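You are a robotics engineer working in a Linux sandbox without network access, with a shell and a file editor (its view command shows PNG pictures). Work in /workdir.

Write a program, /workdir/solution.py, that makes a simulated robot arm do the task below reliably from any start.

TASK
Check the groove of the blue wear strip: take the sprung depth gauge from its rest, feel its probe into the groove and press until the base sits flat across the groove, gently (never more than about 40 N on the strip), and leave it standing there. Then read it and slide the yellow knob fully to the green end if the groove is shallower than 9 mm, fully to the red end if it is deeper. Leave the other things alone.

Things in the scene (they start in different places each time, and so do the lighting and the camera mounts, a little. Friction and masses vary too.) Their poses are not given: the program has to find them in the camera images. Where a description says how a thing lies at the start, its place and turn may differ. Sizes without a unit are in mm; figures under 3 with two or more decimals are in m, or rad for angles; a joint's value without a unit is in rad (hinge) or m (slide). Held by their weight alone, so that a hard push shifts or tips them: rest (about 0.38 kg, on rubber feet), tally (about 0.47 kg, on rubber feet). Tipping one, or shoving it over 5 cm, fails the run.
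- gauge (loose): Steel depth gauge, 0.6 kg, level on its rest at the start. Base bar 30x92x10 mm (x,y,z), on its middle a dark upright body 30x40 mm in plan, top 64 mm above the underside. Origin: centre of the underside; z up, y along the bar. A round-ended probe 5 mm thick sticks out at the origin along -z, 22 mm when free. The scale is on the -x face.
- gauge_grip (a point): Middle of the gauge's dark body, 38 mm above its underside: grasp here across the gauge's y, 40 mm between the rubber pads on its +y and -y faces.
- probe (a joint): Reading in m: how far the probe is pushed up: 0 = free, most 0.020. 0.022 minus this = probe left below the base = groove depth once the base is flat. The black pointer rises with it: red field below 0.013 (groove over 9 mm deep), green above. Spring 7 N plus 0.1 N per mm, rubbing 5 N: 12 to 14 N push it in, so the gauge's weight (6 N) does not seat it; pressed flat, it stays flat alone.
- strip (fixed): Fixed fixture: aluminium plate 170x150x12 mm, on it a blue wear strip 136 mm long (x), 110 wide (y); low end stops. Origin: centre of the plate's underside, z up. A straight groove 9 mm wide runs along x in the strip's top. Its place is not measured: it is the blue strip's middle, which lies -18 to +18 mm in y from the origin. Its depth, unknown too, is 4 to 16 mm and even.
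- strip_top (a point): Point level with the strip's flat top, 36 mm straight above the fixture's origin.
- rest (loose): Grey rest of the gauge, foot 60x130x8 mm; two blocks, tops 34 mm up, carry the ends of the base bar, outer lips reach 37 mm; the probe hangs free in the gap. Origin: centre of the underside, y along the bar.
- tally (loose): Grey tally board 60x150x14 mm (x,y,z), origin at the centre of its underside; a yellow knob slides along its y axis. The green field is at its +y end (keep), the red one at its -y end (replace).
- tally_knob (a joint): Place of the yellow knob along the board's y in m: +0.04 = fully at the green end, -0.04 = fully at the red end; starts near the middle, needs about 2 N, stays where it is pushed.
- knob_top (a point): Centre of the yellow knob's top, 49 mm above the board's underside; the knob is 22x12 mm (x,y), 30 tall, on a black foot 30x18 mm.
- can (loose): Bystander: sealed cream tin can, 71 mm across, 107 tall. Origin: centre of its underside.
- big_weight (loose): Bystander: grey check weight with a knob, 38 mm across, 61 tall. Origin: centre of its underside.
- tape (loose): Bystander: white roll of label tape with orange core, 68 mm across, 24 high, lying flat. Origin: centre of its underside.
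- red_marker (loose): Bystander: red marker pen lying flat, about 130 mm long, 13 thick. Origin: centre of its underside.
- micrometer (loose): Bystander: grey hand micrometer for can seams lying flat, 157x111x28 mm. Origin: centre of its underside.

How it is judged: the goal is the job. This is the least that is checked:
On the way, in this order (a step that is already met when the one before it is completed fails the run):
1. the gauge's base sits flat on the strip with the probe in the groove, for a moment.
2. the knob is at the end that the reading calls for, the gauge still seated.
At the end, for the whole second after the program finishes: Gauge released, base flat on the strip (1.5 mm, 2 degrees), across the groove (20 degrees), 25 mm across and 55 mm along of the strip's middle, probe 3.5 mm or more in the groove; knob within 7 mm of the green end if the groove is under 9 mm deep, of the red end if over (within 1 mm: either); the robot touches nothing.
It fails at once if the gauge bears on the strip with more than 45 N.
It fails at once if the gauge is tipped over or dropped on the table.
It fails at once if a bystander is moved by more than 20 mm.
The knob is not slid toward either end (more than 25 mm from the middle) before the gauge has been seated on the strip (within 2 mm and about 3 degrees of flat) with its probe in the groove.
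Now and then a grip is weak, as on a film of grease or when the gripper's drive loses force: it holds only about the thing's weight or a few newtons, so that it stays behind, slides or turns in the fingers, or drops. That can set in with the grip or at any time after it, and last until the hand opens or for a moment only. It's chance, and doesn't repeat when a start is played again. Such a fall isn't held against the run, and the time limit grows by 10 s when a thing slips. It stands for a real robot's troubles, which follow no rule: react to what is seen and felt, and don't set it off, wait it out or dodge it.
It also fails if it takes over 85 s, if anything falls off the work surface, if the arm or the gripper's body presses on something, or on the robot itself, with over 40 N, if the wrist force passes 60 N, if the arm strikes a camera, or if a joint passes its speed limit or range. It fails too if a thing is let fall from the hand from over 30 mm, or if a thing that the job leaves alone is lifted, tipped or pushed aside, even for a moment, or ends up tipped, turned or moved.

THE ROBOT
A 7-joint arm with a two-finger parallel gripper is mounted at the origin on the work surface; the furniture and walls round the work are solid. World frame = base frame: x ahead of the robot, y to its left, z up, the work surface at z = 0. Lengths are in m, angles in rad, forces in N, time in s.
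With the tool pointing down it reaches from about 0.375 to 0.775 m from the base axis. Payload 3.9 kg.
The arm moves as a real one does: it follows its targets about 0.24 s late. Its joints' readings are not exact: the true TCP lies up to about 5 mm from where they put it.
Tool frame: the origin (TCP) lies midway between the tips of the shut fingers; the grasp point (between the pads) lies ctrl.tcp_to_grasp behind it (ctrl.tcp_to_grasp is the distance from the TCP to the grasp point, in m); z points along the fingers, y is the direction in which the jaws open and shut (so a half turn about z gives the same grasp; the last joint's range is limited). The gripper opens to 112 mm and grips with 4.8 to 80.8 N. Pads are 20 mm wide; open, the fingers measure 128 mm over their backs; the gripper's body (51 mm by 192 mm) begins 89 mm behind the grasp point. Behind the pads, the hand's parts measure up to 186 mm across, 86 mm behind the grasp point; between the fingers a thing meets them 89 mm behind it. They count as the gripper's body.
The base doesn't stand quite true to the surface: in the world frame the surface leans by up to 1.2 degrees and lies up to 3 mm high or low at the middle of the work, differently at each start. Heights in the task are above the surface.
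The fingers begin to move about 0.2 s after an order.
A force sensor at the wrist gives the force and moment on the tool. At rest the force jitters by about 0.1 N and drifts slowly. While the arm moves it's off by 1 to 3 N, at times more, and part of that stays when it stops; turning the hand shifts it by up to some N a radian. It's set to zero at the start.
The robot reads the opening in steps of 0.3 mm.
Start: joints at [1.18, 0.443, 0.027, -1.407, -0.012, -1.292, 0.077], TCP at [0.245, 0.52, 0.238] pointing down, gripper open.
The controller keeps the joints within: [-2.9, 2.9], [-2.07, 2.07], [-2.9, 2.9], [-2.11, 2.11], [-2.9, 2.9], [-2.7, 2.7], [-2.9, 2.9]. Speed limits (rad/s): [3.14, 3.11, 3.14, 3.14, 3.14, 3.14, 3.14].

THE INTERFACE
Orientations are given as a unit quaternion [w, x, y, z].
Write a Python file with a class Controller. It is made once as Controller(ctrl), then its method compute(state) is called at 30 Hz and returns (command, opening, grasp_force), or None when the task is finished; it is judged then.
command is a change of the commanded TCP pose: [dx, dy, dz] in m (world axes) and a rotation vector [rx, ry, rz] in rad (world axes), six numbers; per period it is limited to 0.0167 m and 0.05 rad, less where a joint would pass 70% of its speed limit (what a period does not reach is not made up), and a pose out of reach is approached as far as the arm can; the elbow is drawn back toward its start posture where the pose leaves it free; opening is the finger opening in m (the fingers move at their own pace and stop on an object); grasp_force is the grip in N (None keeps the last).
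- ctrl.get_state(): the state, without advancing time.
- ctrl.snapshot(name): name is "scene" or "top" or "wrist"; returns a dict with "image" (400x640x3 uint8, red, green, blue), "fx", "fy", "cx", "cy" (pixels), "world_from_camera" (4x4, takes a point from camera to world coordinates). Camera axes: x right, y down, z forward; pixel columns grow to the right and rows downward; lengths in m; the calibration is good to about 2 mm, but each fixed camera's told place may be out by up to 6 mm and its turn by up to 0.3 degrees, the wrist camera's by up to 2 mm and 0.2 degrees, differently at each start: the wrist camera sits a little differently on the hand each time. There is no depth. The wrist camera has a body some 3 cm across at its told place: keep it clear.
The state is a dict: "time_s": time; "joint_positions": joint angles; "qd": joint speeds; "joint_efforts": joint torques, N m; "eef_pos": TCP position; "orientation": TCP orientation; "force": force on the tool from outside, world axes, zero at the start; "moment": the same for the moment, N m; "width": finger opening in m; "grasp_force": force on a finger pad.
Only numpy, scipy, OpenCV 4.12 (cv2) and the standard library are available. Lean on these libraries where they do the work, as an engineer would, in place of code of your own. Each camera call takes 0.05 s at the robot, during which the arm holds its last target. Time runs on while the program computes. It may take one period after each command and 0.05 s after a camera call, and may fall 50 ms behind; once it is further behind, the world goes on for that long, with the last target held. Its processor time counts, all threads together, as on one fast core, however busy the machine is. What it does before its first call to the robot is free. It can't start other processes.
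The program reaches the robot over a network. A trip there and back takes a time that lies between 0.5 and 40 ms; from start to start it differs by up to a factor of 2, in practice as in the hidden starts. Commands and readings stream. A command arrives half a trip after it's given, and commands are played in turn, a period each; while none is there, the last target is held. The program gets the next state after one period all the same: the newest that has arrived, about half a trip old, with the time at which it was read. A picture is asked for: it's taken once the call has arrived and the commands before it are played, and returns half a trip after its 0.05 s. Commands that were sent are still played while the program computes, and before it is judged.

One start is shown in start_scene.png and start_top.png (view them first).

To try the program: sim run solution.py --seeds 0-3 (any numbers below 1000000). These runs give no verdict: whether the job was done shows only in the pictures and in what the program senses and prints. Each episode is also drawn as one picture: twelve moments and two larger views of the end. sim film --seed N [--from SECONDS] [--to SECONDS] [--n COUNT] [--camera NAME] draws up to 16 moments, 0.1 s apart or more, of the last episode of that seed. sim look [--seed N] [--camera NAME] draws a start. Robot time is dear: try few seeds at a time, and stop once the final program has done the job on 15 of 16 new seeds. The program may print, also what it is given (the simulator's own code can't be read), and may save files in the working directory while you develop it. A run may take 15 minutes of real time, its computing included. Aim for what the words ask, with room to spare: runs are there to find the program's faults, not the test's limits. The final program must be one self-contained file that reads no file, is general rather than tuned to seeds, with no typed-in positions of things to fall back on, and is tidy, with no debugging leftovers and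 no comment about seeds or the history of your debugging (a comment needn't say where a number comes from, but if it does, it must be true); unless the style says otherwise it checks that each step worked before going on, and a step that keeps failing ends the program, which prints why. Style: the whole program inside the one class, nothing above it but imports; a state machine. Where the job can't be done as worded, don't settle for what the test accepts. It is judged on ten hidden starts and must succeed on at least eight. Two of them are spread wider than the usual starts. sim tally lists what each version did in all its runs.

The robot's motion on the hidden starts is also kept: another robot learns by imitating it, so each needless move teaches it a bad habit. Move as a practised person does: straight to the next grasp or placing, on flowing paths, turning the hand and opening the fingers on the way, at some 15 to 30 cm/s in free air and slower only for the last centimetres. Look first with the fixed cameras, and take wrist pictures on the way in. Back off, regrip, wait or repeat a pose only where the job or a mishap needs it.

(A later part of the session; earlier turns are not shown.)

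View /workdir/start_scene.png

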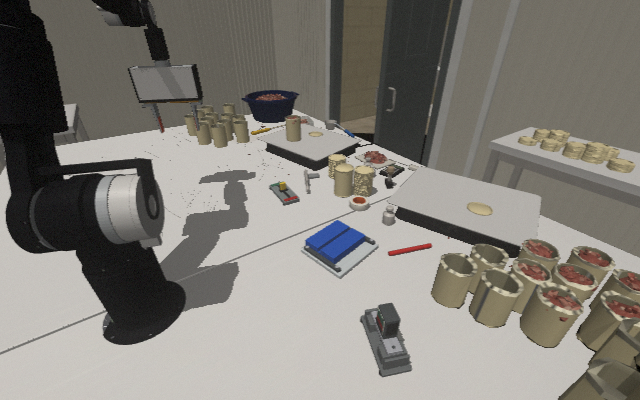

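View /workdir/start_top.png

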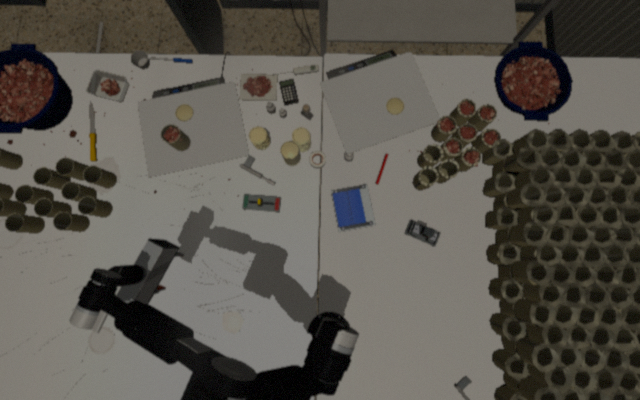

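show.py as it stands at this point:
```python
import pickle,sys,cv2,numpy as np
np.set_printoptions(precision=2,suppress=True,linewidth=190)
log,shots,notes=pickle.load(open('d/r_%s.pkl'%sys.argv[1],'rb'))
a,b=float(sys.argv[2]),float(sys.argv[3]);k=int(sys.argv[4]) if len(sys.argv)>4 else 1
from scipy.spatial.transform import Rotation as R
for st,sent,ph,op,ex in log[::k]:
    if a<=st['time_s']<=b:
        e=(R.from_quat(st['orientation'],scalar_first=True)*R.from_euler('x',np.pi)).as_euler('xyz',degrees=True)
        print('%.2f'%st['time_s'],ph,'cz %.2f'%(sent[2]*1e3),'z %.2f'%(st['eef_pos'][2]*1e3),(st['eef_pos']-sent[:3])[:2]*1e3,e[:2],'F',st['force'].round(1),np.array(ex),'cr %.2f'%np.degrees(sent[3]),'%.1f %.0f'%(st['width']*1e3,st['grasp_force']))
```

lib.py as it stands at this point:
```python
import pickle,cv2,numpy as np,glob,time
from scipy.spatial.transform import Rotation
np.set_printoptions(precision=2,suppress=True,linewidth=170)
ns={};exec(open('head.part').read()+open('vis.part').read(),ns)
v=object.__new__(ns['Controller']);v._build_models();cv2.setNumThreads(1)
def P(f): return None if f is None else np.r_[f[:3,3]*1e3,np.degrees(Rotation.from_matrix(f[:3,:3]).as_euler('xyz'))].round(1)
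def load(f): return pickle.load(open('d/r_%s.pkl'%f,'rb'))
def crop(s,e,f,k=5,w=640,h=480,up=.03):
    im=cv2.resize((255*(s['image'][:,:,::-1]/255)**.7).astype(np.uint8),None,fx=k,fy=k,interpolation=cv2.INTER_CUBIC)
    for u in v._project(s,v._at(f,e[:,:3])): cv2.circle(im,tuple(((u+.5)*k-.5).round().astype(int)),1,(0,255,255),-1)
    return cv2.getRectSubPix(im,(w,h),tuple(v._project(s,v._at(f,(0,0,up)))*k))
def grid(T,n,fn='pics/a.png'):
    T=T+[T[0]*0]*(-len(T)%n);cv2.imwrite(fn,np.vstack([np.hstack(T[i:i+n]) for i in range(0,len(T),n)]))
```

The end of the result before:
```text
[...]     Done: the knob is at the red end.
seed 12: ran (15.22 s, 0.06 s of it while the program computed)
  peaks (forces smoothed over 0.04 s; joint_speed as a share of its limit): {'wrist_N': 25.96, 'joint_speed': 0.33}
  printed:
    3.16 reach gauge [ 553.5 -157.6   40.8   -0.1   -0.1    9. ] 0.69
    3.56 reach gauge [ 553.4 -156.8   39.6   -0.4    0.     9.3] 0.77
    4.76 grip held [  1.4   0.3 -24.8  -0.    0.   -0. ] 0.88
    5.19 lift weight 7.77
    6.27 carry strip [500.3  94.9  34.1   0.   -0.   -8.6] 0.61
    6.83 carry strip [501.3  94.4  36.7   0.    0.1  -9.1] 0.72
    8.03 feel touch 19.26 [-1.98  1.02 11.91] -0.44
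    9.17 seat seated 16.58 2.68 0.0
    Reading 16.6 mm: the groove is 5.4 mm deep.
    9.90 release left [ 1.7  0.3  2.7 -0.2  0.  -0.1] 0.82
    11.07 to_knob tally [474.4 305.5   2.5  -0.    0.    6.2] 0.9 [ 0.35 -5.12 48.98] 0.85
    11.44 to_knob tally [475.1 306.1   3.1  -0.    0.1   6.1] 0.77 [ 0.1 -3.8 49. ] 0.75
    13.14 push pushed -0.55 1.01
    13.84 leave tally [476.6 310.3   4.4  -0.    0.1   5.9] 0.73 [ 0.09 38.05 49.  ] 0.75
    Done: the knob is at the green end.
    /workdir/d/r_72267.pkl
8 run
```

```bash
cd /workdir; python3 show.py 76590 2.6 5.7 2| cut -c1-130; echo; python3 show.py 95519 8.0 8.7 1; python3 - <<'E'
from lib import *
T=[]
for f in ('95519','76590','15057','72267','3636','98130'):
    log,shots,notes=load(f)
    for n,ph,t,i,a in notes:
        if n=='strip': T.append(crop(shots[i][3],v.strip_edges,a[0],3,560,520,0))
grid(T,4)
T=[]
for f in ('98130','18967'):
    log,shots,notes=load(f)
    for n,ph,t,i,a in [x for x in notes if x[0]=='tally'][:6]:
        T.append(crop(shots[i][3],v.tally_edges,a[0],2,480,300,0))
log,shots,notes=load('87196')
for n,ph,t,i,a in notes:
    if n=='gauge': T.append(crop(shots[i][3],v.rest_edges,a[0],2,480,300,0))
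grid(T,3,'pics/b.png')
E
```

View /workdir/pics/a.png

View /workdir/pics/b.png

```text
2.65 reach cz 57.65 z 69.11 [ 1.76 -1.08] [ 0.06 -0.31] F [ 0.5 -0.1 -0.3] [0 0] cr 0.00 70.1 0
2.72 reach cz 57.62 z 64.98 [ 1.16 -0.62] [ 0.04 -0.21] F [-0.5 -0.2 -0.5] [0 0] cr 0.00 70.1 0
2.78 reach cz 57.60 z 62.40 [ 0.74 -0.2 ] [ 0.05 -0.15] F [ 0.5 -0.4  0.6] [0 0] cr 0.00 70.1 0
2.85 grip cz 57.60 z 60.84 [0.42 0.22] [ 0.08 -0.12] F [ 0.  -0.2  0.4] [0 0] cr 0.00 70.1 0
2.92 grip cz 57.60 z 59.89 [0.12 0.61] [ 0.13 -0.08] F [-0.2 -0.1  0.4] [0 0] cr 0.00 70.1 0
2.98 grip cz 57.60 z 59.27 [-0.19  0.97] [ 0.17 -0.05] F [-0.1  0.2  0.4] [0 0] cr 0.00 70.1 0
3.05 grip cz 57.60 z 58.92 [-0.17  0.93] [ 0.15 -0.05] F [-0.   0.   0.3] [0 0] cr 0.00 69.8 0
3.12 grip cz 57.60 z 58.67 [-0.04  0.75] [ 0.1  -0.06] F [-0.3 -0.2  0.1] [0 0] cr 0.00 65.0 0
3.18 grip cz 57.60 z 58.42 [-0.01  0.6 ] [ 0.07 -0.06] F [-0.4 -0.1  0. ] [0 0] cr 0.00 57.5 0
3.25 grip cz 57.60 z 58.18 [-0.01  0.47] [ 0.04 -0.05] F [-0.2 -0.2  0. ] [0 0] cr 0.00 49.4 0
3.32 grip cz 57.60 z 57.96 [-0.01  0.51] [ 0.03 -0.04] F [-1.4  5.6  0.5] [0 0] cr 0.00 40.9 2
3.47 lift cz 60.61 z 57.87 [0.08 0.02] [-0.02 -0.03] F [-6.6 -1.3 22.8] [0 0] cr 0.00 39.7 75
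3.53 regrip cz 57.85 z 57.84 [0.21 0.52] [-0.03 -0.02] F [-8.7 -2.2 29.2] [0 0] cr -0.02 39.7 75
3.60 regrip cz 57.85 z 57.82 [0.2  0.51] [-0.05 -0.01] F [-8.1 -1.6 31.5] [0 0] cr -0.02 39.7 75
3.67 regrip cz 57.85 z 57.81 [0.21 0.51] [-0.07  0.  ] F [-8.9 -1.7 35.7] [0 0] cr -0.02 39.7 75
3.73 regrip cz 57.85 z 57.77 [0.25 0.55] [-0.09  0.01] F [-9.3 -1.3 36.6] [0 0] cr -0.02 40.0 30
3.80 regrip cz 57.85 z 56.97 [-0.24  0.09] [-0.13  0.06] F [-0.3 -0.2 -1.7] [0 0] cr -0.02 44.8 0
3.87 regrip cz 57.85 z 56.61 [-0.67 -0.25] [-0.16  0.12] F [-0.1  0.   0.2] [0 0] cr -0.02 52.1 0
3.93 regrip cz 57.85 z 56.40 [-0.71 -0.43] [-0.18  0.13] F [-0.2 -0.1  0.1] [0 0] cr -0.02 60.2 0
4.00 grip cz 57.85 z 56.23 [-0.52 -0.41] [-0.18  0.11] F [0.1 0.  0.4] [0 0] cr -0.02 67.1 0
4.15 grip cz 57.85 z 56.37 [-0.48 -0.41] [-0.18  0.1 ] F [-0.4 -0.2  0. ] [0 0] cr -0.02 69.8 0
4.22 grip cz 57.85 z 56.96 [-0.28 -0.2 ] [-0.13  0.04] F [-0.3  0.   0.3] [0 0] cr -0.02 69.8 0
4.28 grip cz 57.85 z 57.50 [-0.08 -0.03] [-0.1  -0.01] F [-0.2  0.1 -0.2] [0 0] cr -0.02 70.1 0
4.35 grip cz 57.85 z 57.90 [0.04 0.1 ] [-0.07 -0.05] F [ 0.1 -0.2  0. ] [0 0] cr -0.02 68.0 0
4.42 grip cz 57.85 z 58.15 [0.1  0.19] [-0.05 -0.07] F [ 0.1 -0.1  0.1] [0 0] cr -0.02 61.4 0
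4.48 grip cz 57.85 z 58.30 [0.13 0.25] [-0.04 -0.08] F [0.  0.1 0.3] [0 0] cr -0.02 53.3 0
4.55 grip cz 57.85 z 58.38 [0.15 0.28] [-0.03 -0.09] F [-0.  -0.   0.2] [0 0] cr -0.02 45.2 0
4.62 lift cz 59.33 z 58.44 [ 0. -0.] [-0.03 -0.1 ] F [-0.5  0.1  0.2] [0 0] cr -0.02 39.7 75
4.77 lift cz 63.78 z 58.44 [-0.04 -0.01] [-0.03 -0.09] F [ 0.5  0.5 -0.8] [0 0] cr -0.02 39.7 75
4.83 lift cz 71.78 z 58.60 [ 0.06 -0.1 ] [-0.04 -0.1 ] F [-0.3 -0.6 -1.5] [0 0] cr -0.02 40.0 17
4.90 lift cz 83.33 z 59.24 [0.31 0.14] [ 0.   -0.17] F [-0.6 -0.4 -1.5] [0 0] cr -0.02 40.0 12
4.97 lift cz 96.31 z 61.21 [-0.06 -0.2 ] [-0.01 -0.16] F [ 0.7  0.6 -1.5] [0 0] cr -0.02 40.0 12
5.03 lift cz 106.47 z 65.49 [-1.73 -1.4 ] [-0.12  0.07] F [-0.5 -0.5 -1.9] [0 0] cr -0.02 40.0 12
5.10 regrip cz 76.49 z 73.22 [-0.64 -1.78] [-0.14  0.13] F [-1.5  0.7 -1. ] [0 0] cr -0.02 40.0 12
5.17 regrip cz 73.22 z 82.64 [ 0.39 -1.35] [-0.09  0.03] F [ 0.2 -1.1  0.6] [0 0] cr -0.02 40.0 12
5.23 regrip cz 73.22 z 87.80 [ 1.77 -0.26] [ 0.09 -0.24] F [0.8 0.4 1.1] [0 0] cr -0.02 39.7 12
5.30 regrip cz 73.22 z 87.80 [ 1.85 -0.01] [ 0.11 -0.28] F [-0.9 -2.7  1.4] [0 0] cr -0.02 39.7 12
5.37 regrip cz 73.22 z 86.44 [3.07 1.91] [ 0.28 -0.53] F [0.  0.6 0.9] [0 0] cr -0.02 41.8 0
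5.43 regrip cz 73.22 z 83.25 [2.65 2.78] [ 0.3  -0.54] F [-0.1  0.5  0.4] [0 0] cr -0.02 48.5 0
5.50 regrip cz 73.22 z 80.02 [1.54 2.27] [ 0.2  -0.38] F [ 0.2  0.2 -0.2] [0 0] cr -0.02 56.3 0
5.57 regrip cz 73.22 z 77.67 [0.85 1.68] [ 0.13 -0.25] F [ 0.1  0.1 -0.1] [0 0] cr -0.02 64.7 0

8.00 seat cz 59.48 z 68.76 [ 0.61 -0.11] [-0.03 -0.14] F [-2.3  1.1  7.4] [13.89  0.04] cr 0.00 39.7 75
8.03 seat cz 59.33 z 67.94 [ 0.61 -0.11] [-0.03 -0.14] F [-2.5  1.1  7.2] [13.7   0.02] cr 0.00 39.7 75
8.07 seat cz 59.18 z 67.12 [ 0.62 -0.11] [-0.04 -0.14] F [-2.4  1.   7.2] [13.67  0.02] cr 0.00 39.7 75
8.10 seat cz 59.03 z 66.29 [ 0.62 -0.11] [-0.04 -0.14] F [-2.8  1.2  7.8] [14.31 -0.01] cr 0.00 39.7 75
8.13 seat cz 58.88 z 65.48 [ 0.62 -0.11] [-0.04 -0.14] F [-2.8  0.9  7.3] [13.84  0.02] cr 0.00 39.7 75
8.17 seat cz 58.73 z 64.71 [ 0.62 -0.11] [-0.04 -0.14] F [-2.6  0.5  7.7] [14.17  0.08] cr 0.00 39.7 75
8.20 seat cz 58.58 z 64.01 [ 0.62 -0.11] [-0.04 -0.14] F [-2.4  0.3  7.7] [14.22  0.13] cr 0.00 39.7 75
8.23 seat cz 58.43 z 63.40 [ 0.62 -0.11] [-0.04 -0.13] F [-2.6  0.8  7.6] [14.14  0.08] cr 0.00 39.7 75
8.27 seat cz 59.71 z 62.96 [ 0.67 -0.13] [-0.04 -0.14] F [-2.4  0.9 15.2] [21.65  0.28] cr 0.03 39.7 75
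8.30 seat cz 59.77 z 62.88 [ 0.74 -0.12] [-0.04 -0.14] F [-3.3  2.1 20.9] [27.38  0.42] cr 0.05 39.7 75
8.33 seat cz 59.85 z 62.85 [ 0.77 -0.12] [-0.03 -0.13] F [-4.5  2.3 24.3] [30.84  0.51] cr 0.07 39.7 75
8.37 seat cz 59.95 z 62.83 [ 0.81 -0.11] [-0.03 -0.13] F [-5.8  2.8 27.2] [33.69  0.55] cr 0.10 39.7 75
8.40 seat cz 60.07 z 62.81 [ 0.86 -0.12] [-0.03 -0.12] F [-6.7  3.2 31. ] [37.45  0.6 ] cr 0.12 39.7 75
8.43 seat cz 60.22 z 62.79 [ 0.89 -0.15] [-0.02 -0.12] F [-8.6  4.  35.5] [42.01  0.59] cr 0.14 39.7 75
8.47 seat cz 60.39 z 62.76 [ 0.94 -0.2 ] [-0.02 -0.11] F [-9.6  4.5 39.5] [45.98  0.62] cr 0.17 39.7 75
8.50 seat cz 60.59 z 62.74 [ 0.97 -0.29] [-0.01 -0.11] F [-11.9   5.4  44.6] [51.08  0.59] cr 0.17 39.7 75
8.53 seat cz 60.82 z 62.72 [ 1.03 -0.39] [ 0.  -0.1] F [-12.9   6.   48.9] [55.43  0.59] cr 0.17 39.7 75
8.57 seat cz 63.20 z 62.70 [ 1.03 -0.39] [ 0.01 -0.09] F [-13.    6.2  52.6] [55.43  0.59] cr 0.01 39.7 75
```

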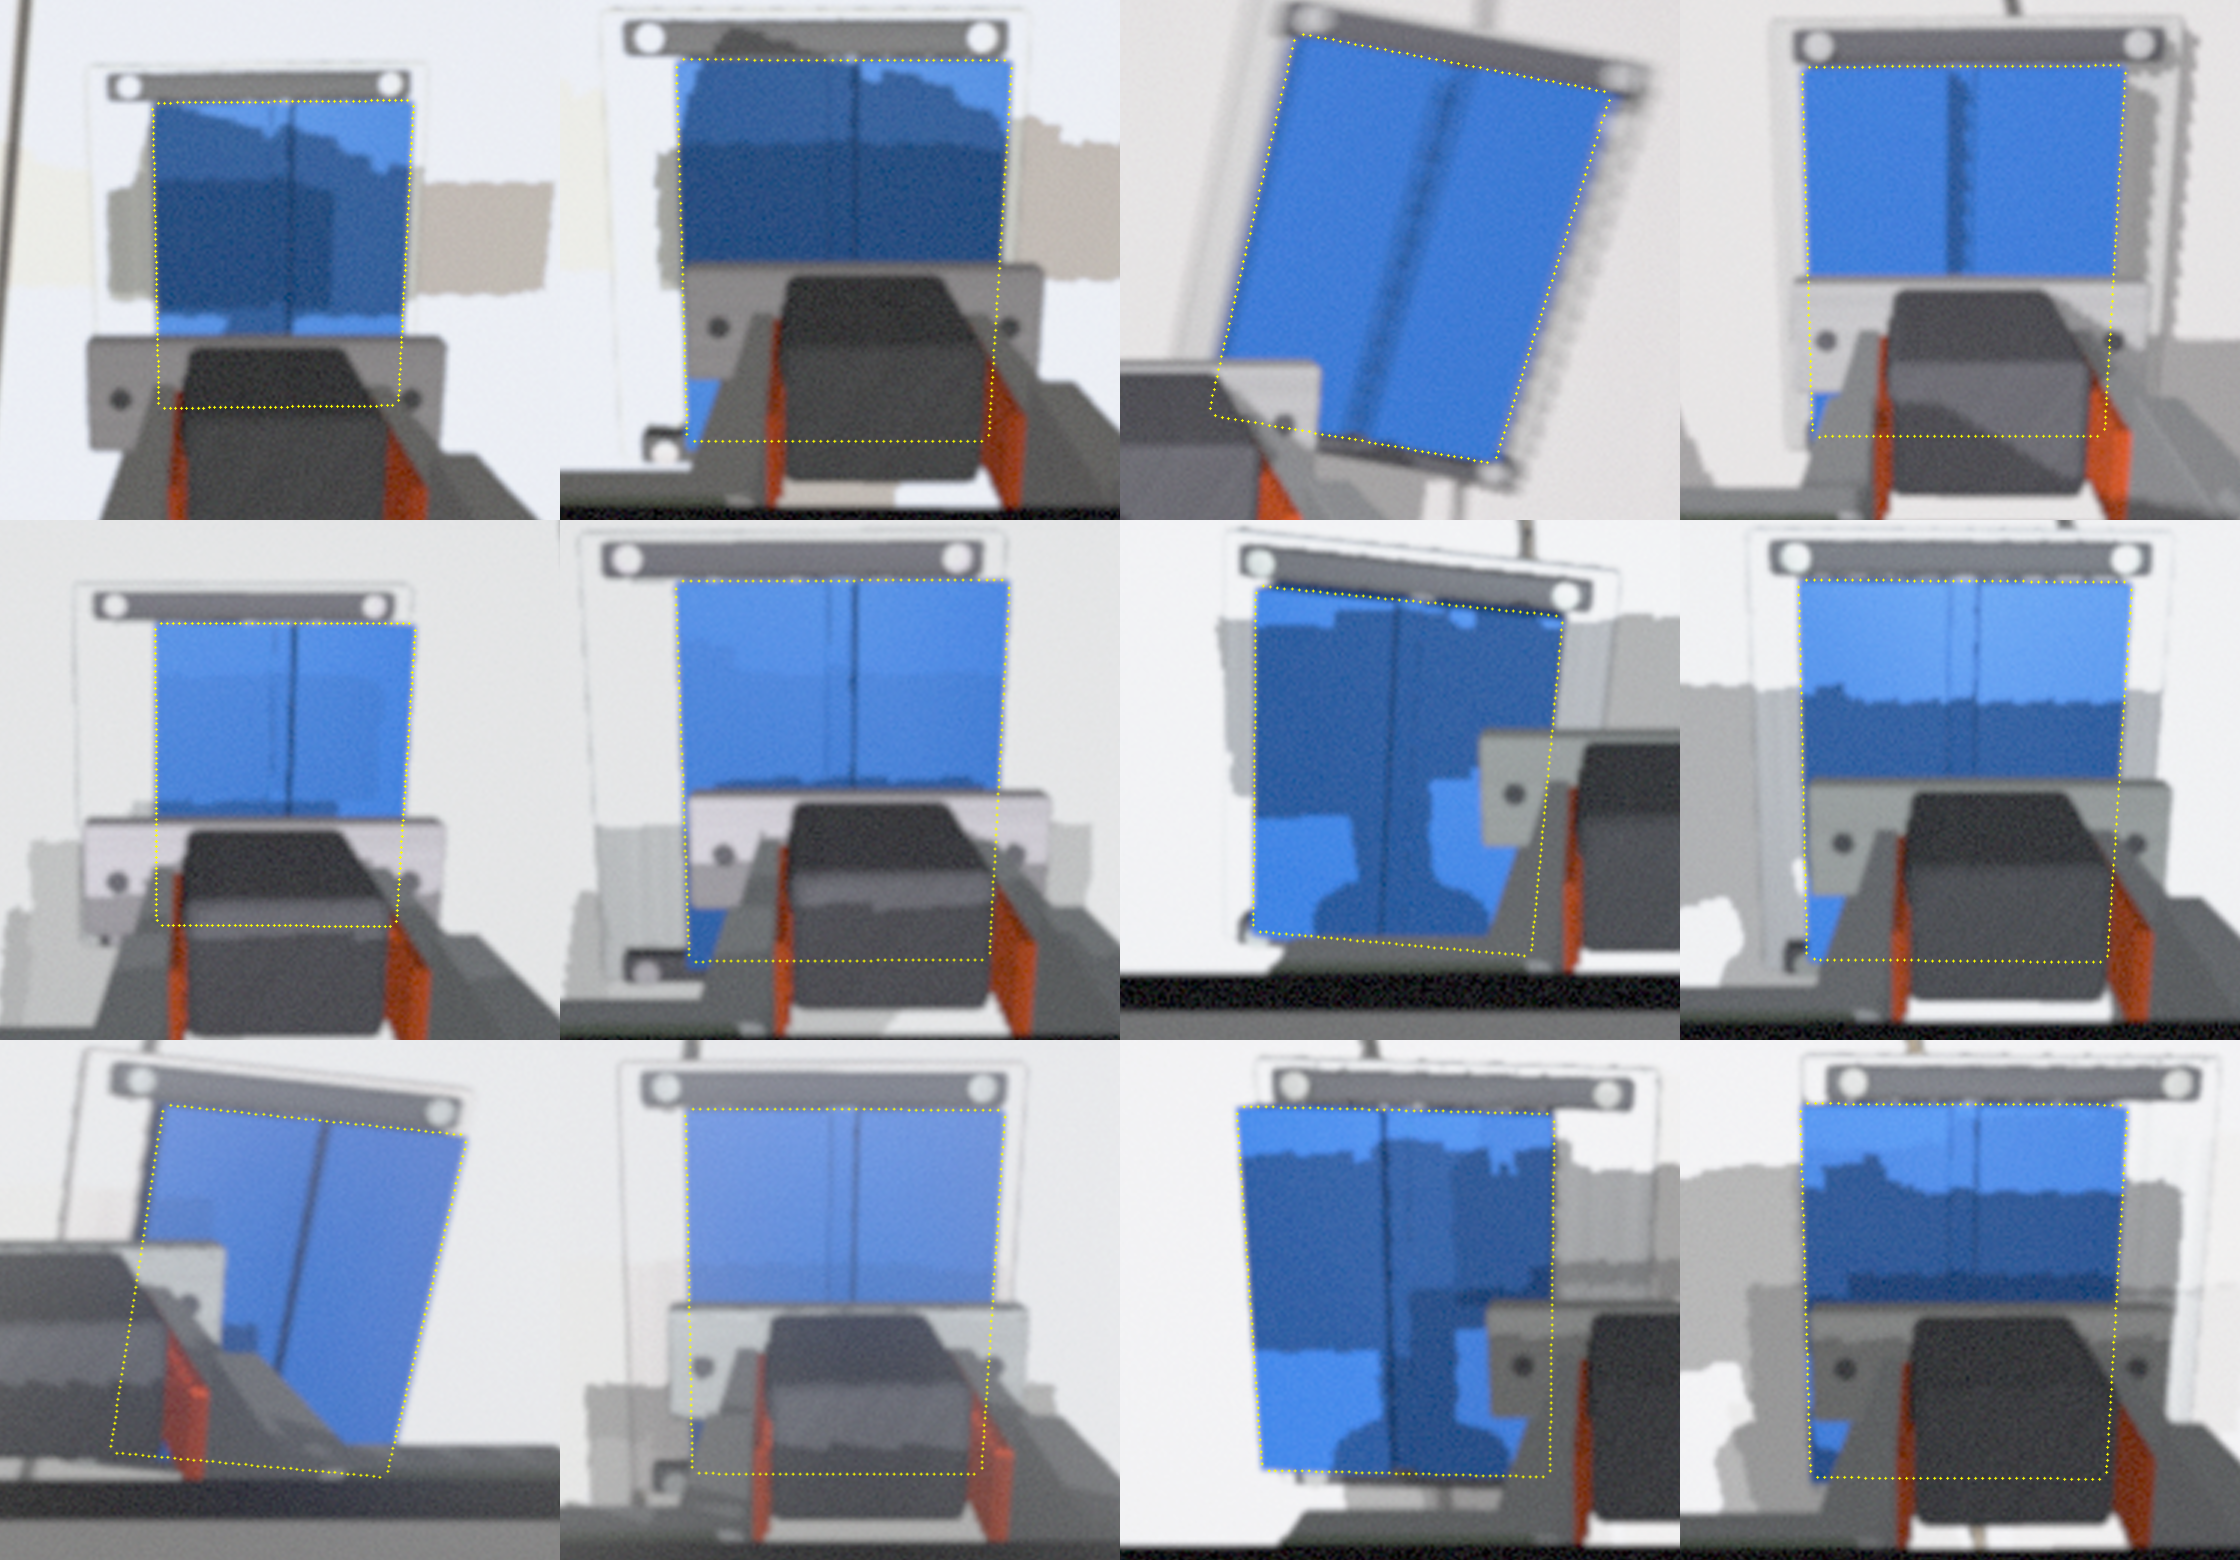

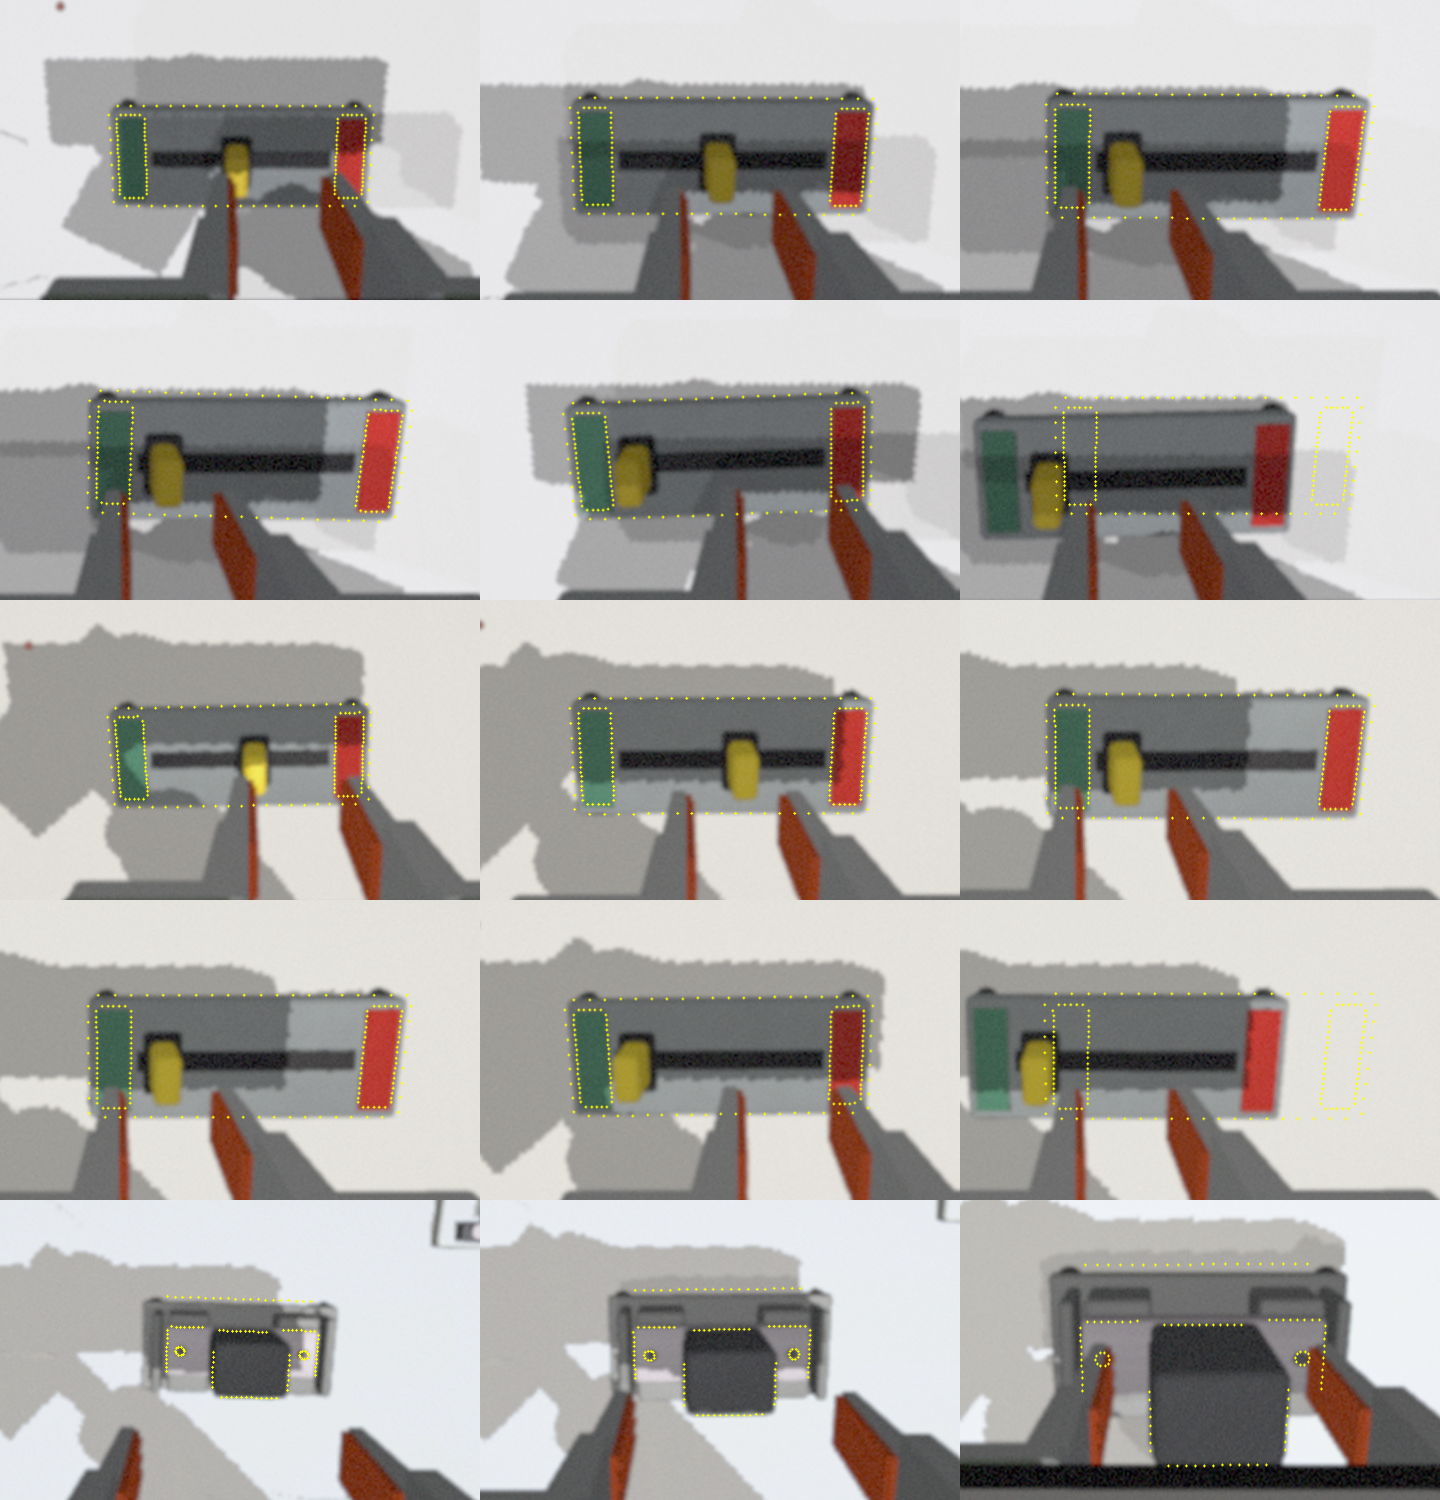

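```bash
cd /workdir; cat > t2.py <<'E'
from lib import *
import itertools
R=[]
for f in glob.glob('d/r_*.pkl'):
    log,shots,notes=pickle.load(open(f,'rb'))
    se=[x for x in notes if x[0]=='seated']
    if not se: continue
    v.state=log[0][0];cfh=np.linalg.inv(shots[2][3]['world_from_camera'])@v._hand_frame()
    zs=[l[0]['eef_pos'][2] for l in log if l[0]['time_s']==se[0][2]][0]
    H=[x for x in notes if x[0]=='held' and x[2]<se[0][2]][-1];L=[x for x in notes if x[0]=='slid?' and x[2]>H[2]][0]
    S=[x for x in notes if x[0]=='strip'][:2];row=[]
    for g in (1,1.5,2.2):
        lut=(255*(np.arange(256)/255)**g).astype(np.float32)*(1.6**(g-1))
        G=lambda i:dict(shots[i][3],image=lut[shots[i][3]['image']])
        s=G(L[3]);h=s['world_from_camera']@cfh
        hd=np.linalg.inv(h)@v._fit(s,v.gauge_edges,h@H[4][0],(3e-3,2e-3,3e-3,5e-4,5e-4,1e-3))[0]
        row+=[(zs+hd[2,3]-v._fit(G(x[3]),v.strip_edges,x[4][0],v.UPRIGHT)[0][2,3])*1e3 for x in S]+[hd[1,3]*1e3]
    R.append(row);print(f,np.array(row))
R=np.array(R);print(R.mean(0),R.std(0))
E
python3 t2.py
```

```text
d/r_83050.pkl [-1.12  1.36  0.5  -1.46 -0.14  0.51 -1.67 -1.41  0.52]
d/r_28861.pkl [-1.27  0.3   0.1  -1.36 -0.71  0.15 -1.35 -2.03  0.14]
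d/r_3636.pkl [-4.07  0.65 -0.69 -4.29 -0.2  -0.68 -4.95 -1.39 -0.7 ]
d/r_91238.pkl [-1.83 -0.13  0.56 -1.35 -0.46  0.46 -0.41 -1.14  0.37]
d/r_76590.pkl [-4.29  2.76 -0.18 -4.99  1.45 -0.29 -4.73  0.54 -0.26]
d/r_95519.pkl [ 5.34  3.    0.97  2.37  1.33  0.93 -1.   -0.8   0.91]
d/r_98130.pkl [-0.97  1.78  1.16 -1.    0.6   1.16 -0.67 -0.28  1.09]
d/r_72267.pkl [ 3.61  0.97  0.29  3.16  0.28  0.36  1.26 -0.74  0.45]
d/r_33525.pkl [-1.46 -0.75  1.5  -1.96 -1.37  1.54 -1.94 -1.67  1.57]
d/r_18967.pkl [-1.98  0.74  1.68 -2.43 -0.77  1.75 -2.44 -2.41  1.79]
d/r_15057.pkl [ 3.08  1.26 -0.18  1.43  0.01 -0.17 -0.34 -1.38 -0.2 ]
[-0.45  1.09  0.52 -1.08  0.    0.52 -1.66 -1.16  0.52] [2.97 1.08 0.71 2.43 0.83 0.73 1.77 0.78 0.74]
```

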